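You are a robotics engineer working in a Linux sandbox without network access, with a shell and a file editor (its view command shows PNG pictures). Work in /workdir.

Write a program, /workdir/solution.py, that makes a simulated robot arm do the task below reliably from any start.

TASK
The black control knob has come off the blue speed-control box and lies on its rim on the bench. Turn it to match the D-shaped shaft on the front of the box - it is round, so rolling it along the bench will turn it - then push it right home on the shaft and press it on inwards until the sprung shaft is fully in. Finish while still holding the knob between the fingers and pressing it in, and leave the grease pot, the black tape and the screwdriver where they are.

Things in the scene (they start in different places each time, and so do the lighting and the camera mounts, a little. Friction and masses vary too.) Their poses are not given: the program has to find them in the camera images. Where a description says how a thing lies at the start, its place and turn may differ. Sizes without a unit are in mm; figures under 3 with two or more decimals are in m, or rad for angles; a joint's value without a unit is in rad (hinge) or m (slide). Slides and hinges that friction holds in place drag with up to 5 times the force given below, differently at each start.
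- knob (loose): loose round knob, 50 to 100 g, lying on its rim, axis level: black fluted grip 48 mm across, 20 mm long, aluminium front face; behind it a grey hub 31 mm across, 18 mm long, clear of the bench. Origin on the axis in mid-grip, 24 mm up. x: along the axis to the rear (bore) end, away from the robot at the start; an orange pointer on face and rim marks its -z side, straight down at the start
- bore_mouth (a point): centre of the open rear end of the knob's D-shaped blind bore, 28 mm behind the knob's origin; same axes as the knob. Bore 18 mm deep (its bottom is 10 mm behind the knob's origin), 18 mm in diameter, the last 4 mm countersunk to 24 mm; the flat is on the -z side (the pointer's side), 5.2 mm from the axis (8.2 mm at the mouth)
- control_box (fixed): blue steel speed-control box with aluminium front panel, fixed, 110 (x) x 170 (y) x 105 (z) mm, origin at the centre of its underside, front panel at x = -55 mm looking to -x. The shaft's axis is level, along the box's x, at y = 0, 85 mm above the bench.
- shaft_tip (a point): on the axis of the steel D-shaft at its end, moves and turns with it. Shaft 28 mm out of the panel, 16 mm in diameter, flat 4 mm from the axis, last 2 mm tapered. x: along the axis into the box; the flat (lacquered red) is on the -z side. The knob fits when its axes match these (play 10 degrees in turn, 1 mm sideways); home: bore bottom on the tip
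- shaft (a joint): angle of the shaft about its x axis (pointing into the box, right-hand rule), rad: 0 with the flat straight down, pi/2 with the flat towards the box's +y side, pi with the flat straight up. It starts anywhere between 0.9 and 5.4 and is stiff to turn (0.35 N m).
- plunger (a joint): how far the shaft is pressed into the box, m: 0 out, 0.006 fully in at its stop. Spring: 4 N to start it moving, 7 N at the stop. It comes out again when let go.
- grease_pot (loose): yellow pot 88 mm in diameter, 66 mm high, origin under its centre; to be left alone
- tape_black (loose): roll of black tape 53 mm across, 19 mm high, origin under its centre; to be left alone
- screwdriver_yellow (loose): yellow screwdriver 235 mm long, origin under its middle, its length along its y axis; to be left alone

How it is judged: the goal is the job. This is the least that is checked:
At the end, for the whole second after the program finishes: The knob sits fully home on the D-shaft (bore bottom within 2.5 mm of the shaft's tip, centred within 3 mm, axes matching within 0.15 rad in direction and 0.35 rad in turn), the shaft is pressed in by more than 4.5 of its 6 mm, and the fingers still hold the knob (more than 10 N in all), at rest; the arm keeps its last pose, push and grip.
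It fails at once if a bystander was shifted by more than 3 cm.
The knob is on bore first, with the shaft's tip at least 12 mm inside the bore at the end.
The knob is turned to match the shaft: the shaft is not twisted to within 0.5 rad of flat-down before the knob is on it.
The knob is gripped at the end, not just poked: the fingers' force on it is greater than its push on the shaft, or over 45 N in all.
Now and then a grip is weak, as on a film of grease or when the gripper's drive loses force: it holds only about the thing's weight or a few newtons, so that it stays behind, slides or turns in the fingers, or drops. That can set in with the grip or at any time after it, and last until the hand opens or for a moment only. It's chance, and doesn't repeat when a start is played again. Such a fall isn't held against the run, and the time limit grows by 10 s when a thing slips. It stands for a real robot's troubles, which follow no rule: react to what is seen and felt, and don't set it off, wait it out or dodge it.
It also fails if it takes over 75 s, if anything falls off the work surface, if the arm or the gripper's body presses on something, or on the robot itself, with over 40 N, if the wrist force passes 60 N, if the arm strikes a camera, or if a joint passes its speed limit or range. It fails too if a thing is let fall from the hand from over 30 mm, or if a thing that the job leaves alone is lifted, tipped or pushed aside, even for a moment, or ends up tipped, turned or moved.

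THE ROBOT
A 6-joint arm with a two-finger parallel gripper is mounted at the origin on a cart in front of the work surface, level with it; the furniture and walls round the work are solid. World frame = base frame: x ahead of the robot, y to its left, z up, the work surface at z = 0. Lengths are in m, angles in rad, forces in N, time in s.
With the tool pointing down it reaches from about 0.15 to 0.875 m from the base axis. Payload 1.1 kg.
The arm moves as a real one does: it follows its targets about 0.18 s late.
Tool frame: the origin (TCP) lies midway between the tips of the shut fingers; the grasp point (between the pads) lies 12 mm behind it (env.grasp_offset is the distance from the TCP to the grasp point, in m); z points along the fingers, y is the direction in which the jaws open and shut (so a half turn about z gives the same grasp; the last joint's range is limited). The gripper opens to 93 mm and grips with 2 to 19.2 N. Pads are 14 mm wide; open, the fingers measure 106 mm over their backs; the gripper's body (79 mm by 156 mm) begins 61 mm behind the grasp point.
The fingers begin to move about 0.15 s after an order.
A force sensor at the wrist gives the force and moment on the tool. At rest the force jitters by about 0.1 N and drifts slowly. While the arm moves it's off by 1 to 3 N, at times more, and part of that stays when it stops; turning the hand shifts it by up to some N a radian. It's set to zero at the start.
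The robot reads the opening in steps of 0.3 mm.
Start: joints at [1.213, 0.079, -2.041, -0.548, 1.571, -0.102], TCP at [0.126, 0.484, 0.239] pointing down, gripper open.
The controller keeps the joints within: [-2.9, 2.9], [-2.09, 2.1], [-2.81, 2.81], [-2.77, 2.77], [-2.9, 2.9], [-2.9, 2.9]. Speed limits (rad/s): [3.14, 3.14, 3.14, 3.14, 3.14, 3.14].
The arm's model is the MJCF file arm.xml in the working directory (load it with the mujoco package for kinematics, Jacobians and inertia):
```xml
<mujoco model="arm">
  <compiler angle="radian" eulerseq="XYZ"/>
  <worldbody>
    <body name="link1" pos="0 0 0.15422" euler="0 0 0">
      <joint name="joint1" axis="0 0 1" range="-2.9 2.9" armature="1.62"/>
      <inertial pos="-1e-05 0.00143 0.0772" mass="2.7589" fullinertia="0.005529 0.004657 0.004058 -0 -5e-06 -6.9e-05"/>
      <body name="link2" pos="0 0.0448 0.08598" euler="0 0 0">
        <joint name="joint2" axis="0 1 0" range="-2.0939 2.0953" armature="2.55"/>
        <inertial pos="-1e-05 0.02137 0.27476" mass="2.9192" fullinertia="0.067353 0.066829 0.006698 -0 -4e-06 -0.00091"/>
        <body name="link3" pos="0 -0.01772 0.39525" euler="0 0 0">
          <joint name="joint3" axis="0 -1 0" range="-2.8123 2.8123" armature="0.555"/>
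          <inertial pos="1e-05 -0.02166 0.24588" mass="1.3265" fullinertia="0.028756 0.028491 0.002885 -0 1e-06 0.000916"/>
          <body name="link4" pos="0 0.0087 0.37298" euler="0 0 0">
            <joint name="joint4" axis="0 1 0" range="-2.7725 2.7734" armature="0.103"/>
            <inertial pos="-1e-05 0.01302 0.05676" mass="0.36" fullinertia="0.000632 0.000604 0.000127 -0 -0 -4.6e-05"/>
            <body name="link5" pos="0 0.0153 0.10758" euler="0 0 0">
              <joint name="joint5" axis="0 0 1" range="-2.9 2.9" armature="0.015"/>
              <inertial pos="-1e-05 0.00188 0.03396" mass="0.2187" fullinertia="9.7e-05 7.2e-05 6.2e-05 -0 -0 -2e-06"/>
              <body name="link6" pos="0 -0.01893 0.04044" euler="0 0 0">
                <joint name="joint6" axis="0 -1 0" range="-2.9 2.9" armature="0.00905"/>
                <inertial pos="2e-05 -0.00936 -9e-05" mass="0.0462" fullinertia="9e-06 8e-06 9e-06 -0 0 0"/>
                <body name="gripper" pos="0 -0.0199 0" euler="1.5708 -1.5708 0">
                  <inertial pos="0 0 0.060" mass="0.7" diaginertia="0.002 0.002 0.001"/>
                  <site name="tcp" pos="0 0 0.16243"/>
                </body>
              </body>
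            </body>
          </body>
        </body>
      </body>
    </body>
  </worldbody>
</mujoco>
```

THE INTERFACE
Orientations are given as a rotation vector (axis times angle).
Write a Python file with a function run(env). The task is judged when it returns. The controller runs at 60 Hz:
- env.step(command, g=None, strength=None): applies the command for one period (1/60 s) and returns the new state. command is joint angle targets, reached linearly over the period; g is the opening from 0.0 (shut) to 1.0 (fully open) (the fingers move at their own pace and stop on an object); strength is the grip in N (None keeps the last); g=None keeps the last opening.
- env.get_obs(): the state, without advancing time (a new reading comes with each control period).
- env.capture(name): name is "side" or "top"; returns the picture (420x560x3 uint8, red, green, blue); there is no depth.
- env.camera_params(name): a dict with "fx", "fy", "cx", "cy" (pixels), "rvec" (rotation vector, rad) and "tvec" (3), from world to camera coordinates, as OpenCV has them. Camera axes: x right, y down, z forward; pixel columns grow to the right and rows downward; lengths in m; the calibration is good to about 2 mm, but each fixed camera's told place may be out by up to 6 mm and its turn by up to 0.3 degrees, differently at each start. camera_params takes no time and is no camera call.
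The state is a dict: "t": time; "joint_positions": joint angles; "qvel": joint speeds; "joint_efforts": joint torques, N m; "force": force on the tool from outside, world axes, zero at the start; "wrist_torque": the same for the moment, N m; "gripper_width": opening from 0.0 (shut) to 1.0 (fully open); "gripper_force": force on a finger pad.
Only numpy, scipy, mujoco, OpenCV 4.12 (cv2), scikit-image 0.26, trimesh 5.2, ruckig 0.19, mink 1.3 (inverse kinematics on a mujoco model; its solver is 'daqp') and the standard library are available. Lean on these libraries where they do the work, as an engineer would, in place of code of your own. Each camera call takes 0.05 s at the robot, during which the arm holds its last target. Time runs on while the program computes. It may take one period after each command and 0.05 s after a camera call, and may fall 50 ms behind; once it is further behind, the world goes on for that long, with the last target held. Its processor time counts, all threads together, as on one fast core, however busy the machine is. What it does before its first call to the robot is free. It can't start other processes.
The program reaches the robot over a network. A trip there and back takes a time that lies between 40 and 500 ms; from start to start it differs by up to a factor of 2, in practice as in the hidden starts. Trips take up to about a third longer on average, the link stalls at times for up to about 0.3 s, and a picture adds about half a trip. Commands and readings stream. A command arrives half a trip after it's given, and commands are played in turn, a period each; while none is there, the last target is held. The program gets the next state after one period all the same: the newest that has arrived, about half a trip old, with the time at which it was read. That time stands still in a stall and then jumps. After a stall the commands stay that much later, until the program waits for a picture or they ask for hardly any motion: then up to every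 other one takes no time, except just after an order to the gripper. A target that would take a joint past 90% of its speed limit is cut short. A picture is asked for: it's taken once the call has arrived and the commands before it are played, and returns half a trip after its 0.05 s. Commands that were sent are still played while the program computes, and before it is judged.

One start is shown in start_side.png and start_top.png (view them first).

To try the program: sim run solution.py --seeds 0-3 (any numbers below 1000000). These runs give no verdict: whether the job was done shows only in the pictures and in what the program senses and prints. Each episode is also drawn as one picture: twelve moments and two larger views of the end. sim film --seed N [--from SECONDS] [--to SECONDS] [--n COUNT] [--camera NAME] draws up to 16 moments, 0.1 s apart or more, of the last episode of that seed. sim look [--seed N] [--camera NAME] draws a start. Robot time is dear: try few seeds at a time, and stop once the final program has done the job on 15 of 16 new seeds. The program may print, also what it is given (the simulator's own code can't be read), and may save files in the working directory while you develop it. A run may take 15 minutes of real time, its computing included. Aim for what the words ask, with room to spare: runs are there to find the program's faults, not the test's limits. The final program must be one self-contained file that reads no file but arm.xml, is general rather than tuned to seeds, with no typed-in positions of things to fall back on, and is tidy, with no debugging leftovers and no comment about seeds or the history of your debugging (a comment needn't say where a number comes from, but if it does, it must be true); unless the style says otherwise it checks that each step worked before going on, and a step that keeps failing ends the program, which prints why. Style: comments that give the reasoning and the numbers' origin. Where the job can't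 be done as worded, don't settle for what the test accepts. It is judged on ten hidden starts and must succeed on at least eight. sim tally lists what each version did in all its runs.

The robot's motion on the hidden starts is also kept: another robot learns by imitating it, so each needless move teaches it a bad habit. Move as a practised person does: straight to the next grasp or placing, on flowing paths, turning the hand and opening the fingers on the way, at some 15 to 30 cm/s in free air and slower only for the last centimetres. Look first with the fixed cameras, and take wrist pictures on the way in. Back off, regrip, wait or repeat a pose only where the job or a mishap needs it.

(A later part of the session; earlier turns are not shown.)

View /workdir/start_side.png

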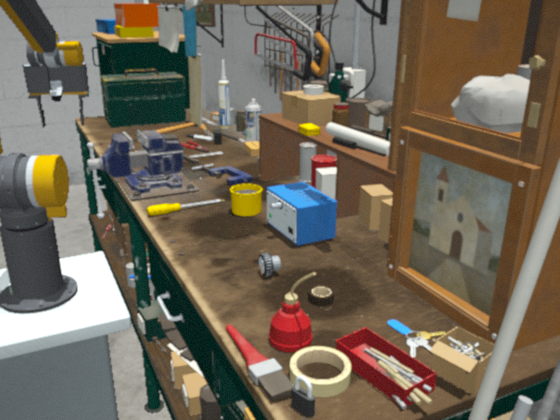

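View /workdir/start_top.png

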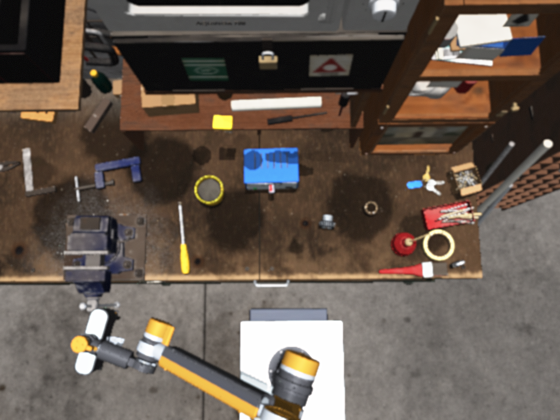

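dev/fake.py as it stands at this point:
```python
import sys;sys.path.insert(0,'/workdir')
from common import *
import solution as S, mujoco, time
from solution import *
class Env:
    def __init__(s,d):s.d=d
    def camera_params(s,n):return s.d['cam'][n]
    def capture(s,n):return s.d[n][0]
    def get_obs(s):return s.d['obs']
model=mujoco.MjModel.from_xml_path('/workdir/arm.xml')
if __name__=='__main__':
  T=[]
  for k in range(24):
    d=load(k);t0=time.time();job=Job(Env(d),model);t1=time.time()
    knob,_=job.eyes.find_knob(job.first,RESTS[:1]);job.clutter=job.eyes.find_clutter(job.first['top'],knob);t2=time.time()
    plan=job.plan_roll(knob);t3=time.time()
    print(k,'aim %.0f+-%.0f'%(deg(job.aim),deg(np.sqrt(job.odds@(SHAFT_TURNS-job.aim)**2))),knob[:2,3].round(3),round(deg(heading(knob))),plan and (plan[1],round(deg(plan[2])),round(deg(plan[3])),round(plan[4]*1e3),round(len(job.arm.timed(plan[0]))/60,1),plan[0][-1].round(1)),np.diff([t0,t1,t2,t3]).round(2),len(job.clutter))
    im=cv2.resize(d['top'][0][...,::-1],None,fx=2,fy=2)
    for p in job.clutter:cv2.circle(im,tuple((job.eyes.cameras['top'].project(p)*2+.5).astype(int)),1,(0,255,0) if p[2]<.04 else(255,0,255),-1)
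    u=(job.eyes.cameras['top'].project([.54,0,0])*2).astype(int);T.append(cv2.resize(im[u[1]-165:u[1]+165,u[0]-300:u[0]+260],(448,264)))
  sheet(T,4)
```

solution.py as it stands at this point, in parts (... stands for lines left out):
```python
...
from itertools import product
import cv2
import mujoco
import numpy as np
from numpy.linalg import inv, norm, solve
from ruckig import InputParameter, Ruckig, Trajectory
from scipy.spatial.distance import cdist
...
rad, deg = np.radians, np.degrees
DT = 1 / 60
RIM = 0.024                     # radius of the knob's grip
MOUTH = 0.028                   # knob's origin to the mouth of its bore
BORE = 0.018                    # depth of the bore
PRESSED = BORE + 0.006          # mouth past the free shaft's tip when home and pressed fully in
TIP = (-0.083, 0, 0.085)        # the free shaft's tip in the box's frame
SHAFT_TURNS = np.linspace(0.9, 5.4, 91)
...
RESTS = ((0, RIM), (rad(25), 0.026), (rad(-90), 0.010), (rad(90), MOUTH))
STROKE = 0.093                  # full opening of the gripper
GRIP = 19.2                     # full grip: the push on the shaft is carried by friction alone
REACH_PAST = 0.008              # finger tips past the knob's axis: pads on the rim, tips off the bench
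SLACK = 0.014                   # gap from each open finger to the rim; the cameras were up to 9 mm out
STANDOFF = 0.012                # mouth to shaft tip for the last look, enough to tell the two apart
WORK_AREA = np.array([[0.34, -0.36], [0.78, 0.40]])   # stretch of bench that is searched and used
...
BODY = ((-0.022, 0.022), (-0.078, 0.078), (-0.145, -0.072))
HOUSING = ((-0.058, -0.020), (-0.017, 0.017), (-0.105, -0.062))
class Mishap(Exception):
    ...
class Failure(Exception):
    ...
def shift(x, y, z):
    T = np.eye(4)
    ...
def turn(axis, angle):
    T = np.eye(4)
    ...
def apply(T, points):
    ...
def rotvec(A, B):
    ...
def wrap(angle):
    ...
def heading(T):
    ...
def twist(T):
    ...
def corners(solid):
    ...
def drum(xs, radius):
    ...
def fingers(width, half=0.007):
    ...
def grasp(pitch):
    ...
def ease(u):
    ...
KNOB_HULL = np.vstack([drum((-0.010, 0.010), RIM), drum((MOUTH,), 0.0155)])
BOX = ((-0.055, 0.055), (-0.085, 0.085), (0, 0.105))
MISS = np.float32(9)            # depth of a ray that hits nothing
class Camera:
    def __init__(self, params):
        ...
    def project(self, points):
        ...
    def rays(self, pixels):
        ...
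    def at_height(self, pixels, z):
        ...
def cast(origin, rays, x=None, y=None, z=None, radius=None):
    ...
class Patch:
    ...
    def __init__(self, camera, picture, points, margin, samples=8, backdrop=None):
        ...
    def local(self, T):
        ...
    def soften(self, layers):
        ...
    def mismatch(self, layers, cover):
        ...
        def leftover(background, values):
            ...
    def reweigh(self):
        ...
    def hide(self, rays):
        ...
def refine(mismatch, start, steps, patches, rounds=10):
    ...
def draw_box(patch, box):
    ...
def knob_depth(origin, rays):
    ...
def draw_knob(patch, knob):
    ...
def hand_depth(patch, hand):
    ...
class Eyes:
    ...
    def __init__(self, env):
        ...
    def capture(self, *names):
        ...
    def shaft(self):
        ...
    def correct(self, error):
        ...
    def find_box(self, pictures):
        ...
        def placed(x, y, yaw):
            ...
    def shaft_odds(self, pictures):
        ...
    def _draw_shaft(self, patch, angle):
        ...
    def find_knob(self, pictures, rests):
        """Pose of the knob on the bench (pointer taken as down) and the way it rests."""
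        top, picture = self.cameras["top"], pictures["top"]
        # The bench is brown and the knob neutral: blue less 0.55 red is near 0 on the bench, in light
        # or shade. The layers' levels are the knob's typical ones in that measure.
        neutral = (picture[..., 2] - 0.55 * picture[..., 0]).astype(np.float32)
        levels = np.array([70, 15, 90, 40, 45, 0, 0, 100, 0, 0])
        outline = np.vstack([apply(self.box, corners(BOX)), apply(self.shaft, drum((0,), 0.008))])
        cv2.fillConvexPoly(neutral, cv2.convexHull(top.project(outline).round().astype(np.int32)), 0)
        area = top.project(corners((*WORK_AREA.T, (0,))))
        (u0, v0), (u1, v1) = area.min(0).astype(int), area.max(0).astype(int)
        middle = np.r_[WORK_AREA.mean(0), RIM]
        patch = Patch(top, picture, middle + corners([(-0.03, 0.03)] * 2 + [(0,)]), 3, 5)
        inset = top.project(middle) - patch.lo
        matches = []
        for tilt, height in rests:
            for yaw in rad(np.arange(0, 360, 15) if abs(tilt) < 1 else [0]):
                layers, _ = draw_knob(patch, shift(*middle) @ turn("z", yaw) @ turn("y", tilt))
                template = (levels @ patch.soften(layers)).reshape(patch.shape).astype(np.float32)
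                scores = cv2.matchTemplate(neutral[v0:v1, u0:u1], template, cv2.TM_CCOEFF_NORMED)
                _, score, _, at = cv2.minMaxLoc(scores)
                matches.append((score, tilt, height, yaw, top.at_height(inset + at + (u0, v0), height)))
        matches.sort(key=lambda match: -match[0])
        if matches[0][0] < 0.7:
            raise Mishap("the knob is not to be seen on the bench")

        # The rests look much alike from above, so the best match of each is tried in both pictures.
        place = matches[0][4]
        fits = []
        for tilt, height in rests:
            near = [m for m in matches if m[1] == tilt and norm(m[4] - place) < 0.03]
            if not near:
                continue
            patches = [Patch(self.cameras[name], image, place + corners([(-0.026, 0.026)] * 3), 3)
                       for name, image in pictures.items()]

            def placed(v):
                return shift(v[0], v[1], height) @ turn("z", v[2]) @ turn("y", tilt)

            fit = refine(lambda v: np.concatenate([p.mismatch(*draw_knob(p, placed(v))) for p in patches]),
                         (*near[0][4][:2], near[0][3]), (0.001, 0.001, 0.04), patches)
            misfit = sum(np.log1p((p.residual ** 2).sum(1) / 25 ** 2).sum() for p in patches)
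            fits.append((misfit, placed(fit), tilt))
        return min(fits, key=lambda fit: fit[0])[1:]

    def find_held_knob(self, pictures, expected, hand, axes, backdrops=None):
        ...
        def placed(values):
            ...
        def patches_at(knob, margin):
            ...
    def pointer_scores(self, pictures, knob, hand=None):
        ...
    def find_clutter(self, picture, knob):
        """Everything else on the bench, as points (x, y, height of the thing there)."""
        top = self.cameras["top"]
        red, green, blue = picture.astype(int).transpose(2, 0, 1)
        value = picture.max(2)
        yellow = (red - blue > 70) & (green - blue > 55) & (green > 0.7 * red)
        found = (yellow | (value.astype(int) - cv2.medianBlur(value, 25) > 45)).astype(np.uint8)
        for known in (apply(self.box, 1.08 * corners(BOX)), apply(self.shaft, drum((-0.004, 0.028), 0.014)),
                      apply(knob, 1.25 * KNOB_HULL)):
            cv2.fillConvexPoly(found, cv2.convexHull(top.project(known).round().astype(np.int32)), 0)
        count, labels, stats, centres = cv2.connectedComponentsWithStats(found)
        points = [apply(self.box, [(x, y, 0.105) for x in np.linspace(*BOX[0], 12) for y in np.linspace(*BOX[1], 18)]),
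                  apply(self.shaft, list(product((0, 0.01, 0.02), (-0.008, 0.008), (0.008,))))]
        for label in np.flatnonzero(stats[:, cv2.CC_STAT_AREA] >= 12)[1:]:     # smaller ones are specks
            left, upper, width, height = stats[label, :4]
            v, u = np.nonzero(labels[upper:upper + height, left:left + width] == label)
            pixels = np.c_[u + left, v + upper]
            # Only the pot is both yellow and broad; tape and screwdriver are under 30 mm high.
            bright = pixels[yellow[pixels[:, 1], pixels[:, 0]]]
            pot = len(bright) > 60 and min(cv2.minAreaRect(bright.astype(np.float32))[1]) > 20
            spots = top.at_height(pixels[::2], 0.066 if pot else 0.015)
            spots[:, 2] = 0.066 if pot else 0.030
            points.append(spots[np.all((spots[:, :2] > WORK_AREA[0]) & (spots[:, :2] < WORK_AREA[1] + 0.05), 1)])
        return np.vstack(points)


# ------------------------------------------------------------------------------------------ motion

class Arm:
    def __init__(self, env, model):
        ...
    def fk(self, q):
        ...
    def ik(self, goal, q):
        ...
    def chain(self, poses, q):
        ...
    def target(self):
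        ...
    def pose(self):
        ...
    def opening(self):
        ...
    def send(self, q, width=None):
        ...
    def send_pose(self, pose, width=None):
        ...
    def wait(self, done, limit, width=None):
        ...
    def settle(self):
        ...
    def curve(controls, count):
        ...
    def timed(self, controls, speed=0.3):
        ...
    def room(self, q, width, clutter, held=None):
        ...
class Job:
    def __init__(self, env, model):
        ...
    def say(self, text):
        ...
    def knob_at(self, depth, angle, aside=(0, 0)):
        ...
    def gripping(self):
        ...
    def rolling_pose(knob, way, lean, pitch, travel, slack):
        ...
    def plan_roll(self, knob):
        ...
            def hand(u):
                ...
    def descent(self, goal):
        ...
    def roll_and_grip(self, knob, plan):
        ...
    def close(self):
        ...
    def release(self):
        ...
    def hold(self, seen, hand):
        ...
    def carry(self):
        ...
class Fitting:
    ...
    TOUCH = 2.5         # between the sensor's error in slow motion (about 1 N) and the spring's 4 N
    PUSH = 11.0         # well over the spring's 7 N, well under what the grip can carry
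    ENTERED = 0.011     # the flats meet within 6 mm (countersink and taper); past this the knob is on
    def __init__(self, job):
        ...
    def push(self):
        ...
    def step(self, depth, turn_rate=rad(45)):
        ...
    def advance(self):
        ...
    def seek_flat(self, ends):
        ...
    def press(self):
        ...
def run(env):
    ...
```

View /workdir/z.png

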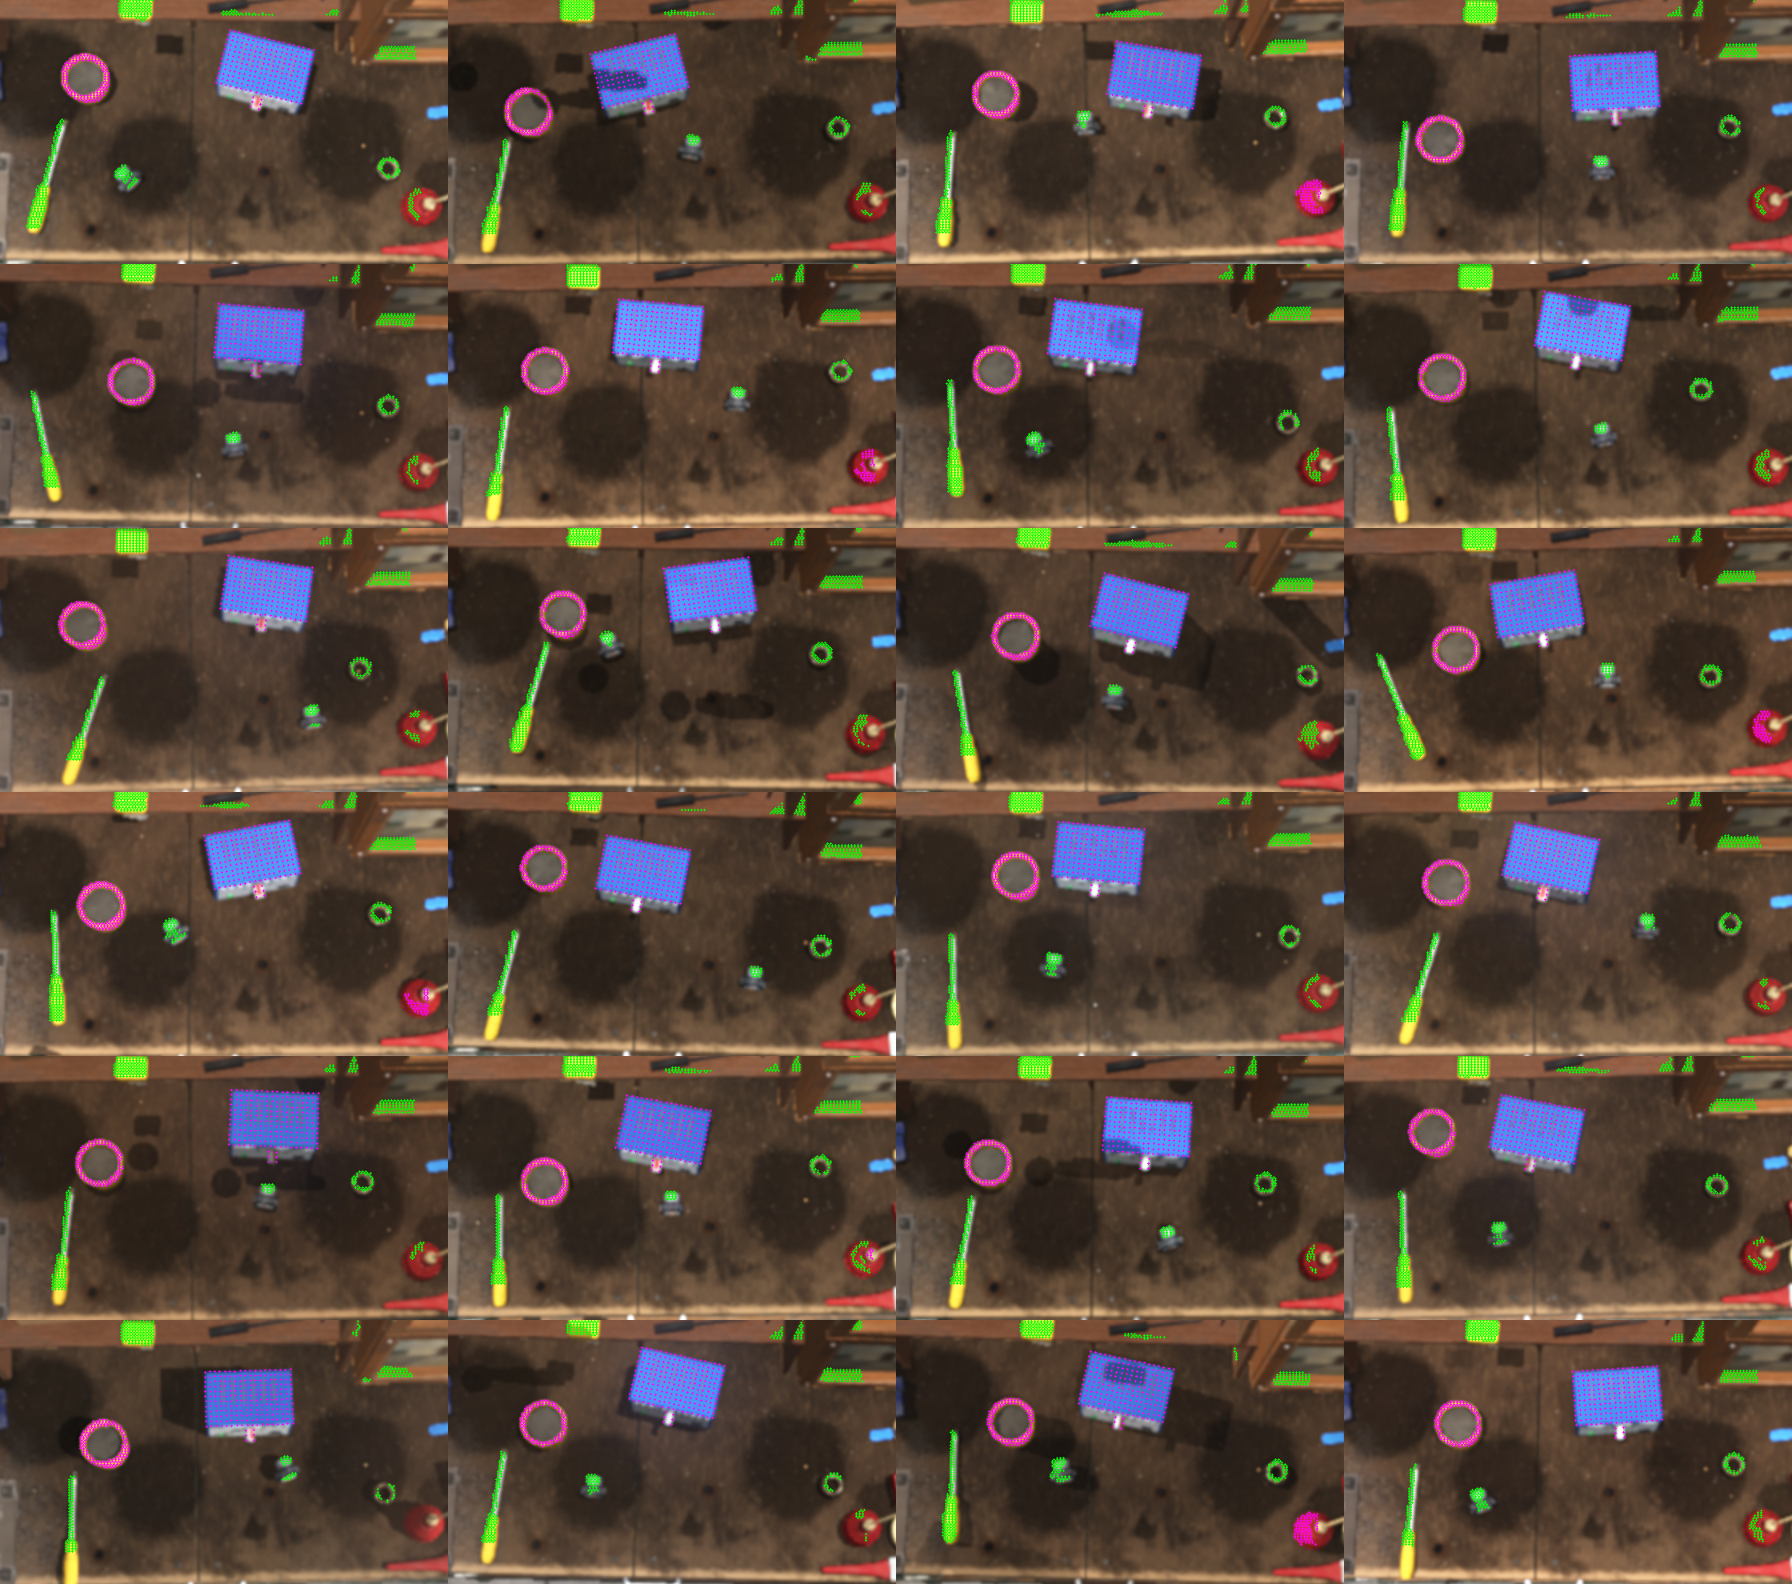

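```bash
cd /workdir; python - <<'E'
s=open('solution.py').read()
s=s.replace("""                _, score, _, at = cv2.minMaxLoc(scores)
""","""                # A featureless place correlates with anything; a match must also have the knob's contrast.
                contrast = cv2.matchTemplate(neutral[v0:v1, u0:u1], template, cv2.TM_CCOEFF)
                _, score, _, at = cv2.minMaxLoc(scores * (contrast > 0.3 * template.var() * template.size))
""")
a=s.index("        red, green, blue = picture.astype(int).transpose(2, 0, 1)\n        value");b=s.index("        return np.vstack(points)")
s=s[:a]+'''        red, green, blue = picture.astype(int).transpose(2, 0, 1)
        value = picture.max(2)
        yellow = (red - blue > 70) & (green - blue > 55) & (green > 0.7 * red)
        crimson = (red > 90) & (red > 2.2 * green)
        found = (yellow | crimson | (value.astype(int) - cv2.medianBlur(value, 25) > 45)).astype(np.uint8)
        for known in (apply(self.box, 1.08 * corners(BOX)), apply(self.shaft, drum((-0.004, 0.028), 0.014)),
                      apply(knob, 1.25 * KNOB_HULL)):
            cv2.fillConvexPoly(found, cv2.convexHull(top.project(known).round().astype(np.int32)), 0)
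        _, labels, stats, _ = cv2.connectedComponentsWithStats(found)
        points = [apply(self.box, list(product(np.linspace(*BOX[0], 12), np.linspace(*BOX[1], 18), (0.105,)))),
                  apply(self.shaft, list(product((0, 0.01, 0.02), (-0.008, 0.008), (0.008,))))]
        for label in np.flatnonzero(stats[:, cv2.CC_STAT_AREA] >= 12)[1:]:     # smaller ones are specks
            thing = labels == label
            # Yellow and broad is the pot, red and broad an oil can (given a generous height); tape and
            # hand tools are under 30 mm.
            height = 0.030
            for colour, tall in ((yellow, 0.066), (crimson, 0.150)):
                pixels = cv2.findNonZero((thing & colour).astype(np.uint8))
                if pixels is not None and len(pixels) > 60 and min(cv2.minAreaRect(pixels)[1]) > 18:
                    height = tall
            # Only the tape's pale core shows, so outlines are grown by 2 px, about 6 mm.
            grown = cv2.dilate(thing.astype(np.uint8), cv2.getStructuringElement(cv2.MORPH_ELLIPSE, (5, 5)))
            outline = cv2.findContours(grown, cv2.RETR_EXTERNAL, cv2.CHAIN_APPROX_NONE)[0][0][::2, 0]
            spots = top.at_height(outline, min(height, 0.066) - 0.01)
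            spots[:, 2] = height
            points.append(spots[np.all((spots[:, :2] > WORK_AREA[0]) & (spots[:, :2] < WORK_AREA[1] + 0.05), 1)])
'''+s[b:]
open('solution.py','w').write(s)
E
export OMP_NUM_THREADS=1 OPENBLAS_NUM_THREADS=1; python dev/fake.py
```

View /workdir/z.png

```text
0 aim 190+-4 [0.438 0.224] 44 (-1, 15, 65, 65, 2.5, array([ 0.2,  0.7, -2.3, -1.8,  2. , -0.4])) [0.14 0.13 0.  ] 504
1 aim 188+-4 [ 0.498 -0.001] -13 (-1, 15, 65, 66, 3.3, array([-0.2,  0.8, -2.4, -2.1,  1.8,  0.1])) [0.15 0.11 0.  ] 534
2 aim 119+-5 [0.551 0.106] 7 (1, 15, 65, 44, 3.1, array([ 0.2,  0.8, -2.2, -1.9,  1.3, -0. ])) [0.13 0.12 0.  ] 530
3 aim 232+-3 [ 0.456 -0.031] 0 (-1, 15, 65, 48, 3.3, array([-0.3,  0.8, -2.5, -2. ,  1.9, -0.2])) [0.13 0.13 0.  ] 538
4 aim 219+-3 [0.429 0.011] 11 (-1, 15, 65, 53, 3.1, array([-0.3,  0.8, -2.5, -2. ,  2. , -0.4])) [0.12 0.12 0.  ] 468
5 aim 64+-11 [ 0.519 -0.097] -3 (1, 15, 65, 21, 3.7, array([-0.2,  0.8, -2.3, -2. ,  1.4, -0.3])) [0.11 0.12 0.  ] 472
6 aim 250+-4 [0.434 0.198] 29 (-1, 15, 65, 40, 2.6, array([ 0.2,  0.8, -2.4, -2. ,  1.9, -0.2])) [0.13 0.1  0.  ] 505
7 aim 265+-6 [ 0.449 -0.033] 12 (-1, 15, 65, 34, 3.3, array([-0.4,  0.7, -2.5, -1.9,  2. , -0.5])) [0.13 0.13 0.  ] 496
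8 aim 153+-3 [ 0.407 -0.141] 10 (1, 15, 65, 58, 3.7, array([-0.5,  0.9, -2.5, -2.4,  1.6, -0.7])) [0.12 0.13 0.  ] 480
9 aim 64+-8 [0.56  0.164] 21 (1, 15, 65, 20, 3.0, array([ 0.3,  0.9, -2.1, -1.9,  1.4, -0.2])) [0.17 0.15 0.  ] 489
10 aim 291+-4 [0.452 0.046] -5 (-1, 15, 65, 22, 3.0, array([-0.1,  0.9, -2.5, -2.2,  1.8,  0.1])) [0.14 0.11 0.  ] 502
11 aim 72+-11 [ 0.495 -0.041] 0 (1, 15, 65, 24, 3.4, array([-0.1,  0.8, -2.3, -2.1,  1.4, -0.2])) [0.12 0.14 0.  ] 478
12 aim 168+-4 [0.515 0.131] 32 (1, 15, 65, 64, 3.0, array([ 0.2,  0.9, -2.3, -2. ,  1.5, -0.5])) [0.15 0.11 0.  ] 529
13 aim 274+-8 [ 0.421 -0.132] -7 (-1, 15, 65, 30, 3.6, array([-0.6,  0.8, -2.5, -2. ,  2. , -0.4])) [0.12 0.14 0.  ] 498
14 aim 275+-8 [0.449 0.174] -10 (-1, 15, 65, 29, 2.7, array([ 0.2,  0.9, -2.4, -2.2,  1.6,  0.5])) [0.13 0.14 0.  ] 476
15 aim 162+-5 [ 0.521 -0.119] -3 (1, 15, 65, 62, 3.8, array([-0.3,  0.9, -2.2, -2. ,  1.4, -0.3])) [0.11 0.15 0.  ] 472
16 aim 228+-3 [ 0.51  -0.048] -12 (-1, 15, 65, 49, 3.5, array([-0.3,  0.8, -2.3, -2. ,  1.8,  0. ])) [0.12 0.11 0.  ] 496
17 aim 169+-4 [0.495 0.038] 1 (1, 15, 65, 65, 3.2, array([ 0.1,  0.8, -2.3, -2. ,  1.3, -0.1])) [0.12 0.12 0.  ] 515
18 aim 68+-11 [ 0.426 -0.066] 17 (1, 15, 65, 22, 3.4, array([-0.3,  0.9, -2.5, -2.4,  1.6, -0.6])) [0.11 0.11 0.  ] 467
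19 aim 121+-5 [0.436 0.175] 11 (1, 15, 65, 44, 2.6, array([ 0.4,  0.8, -2.4, -2. ,  1.2,  0.1])) [0.12 0.12 0.  ] 529
20 aim 226+-3 [ 0.494 -0.091] 21 (-1, 15, 65, 50, 3.5, array([-0.5,  0.7, -2.3, -1.5,  2.1, -0.8])) [0.11 0.13 0.  ] 472
21 aim 296+-14 [0.453 0.197] -3 (-1, 15, 65, 21, 2.6, array([ 0.3,  0.9, -2.4, -2.2,  1.7,  0.4])) [0.16 0.11 0.  ] 482
22 aim 221+-4 [0.485 0.152] 15 (-1, 15, 65, 52, 2.8, array([ 0.1,  0.8, -2.3, -2. ,  1.9, -0. ])) [0.13 0.1  0.  ] 492
23 aim 73+-12 [0.427 0.21 ] 24 (1, 15, 65, 24, 2.5, array([ 0.5,  0.8, -2.4, -2.1,  1.3, -0.1])) [0.11 0.11 0.  ] 483
```

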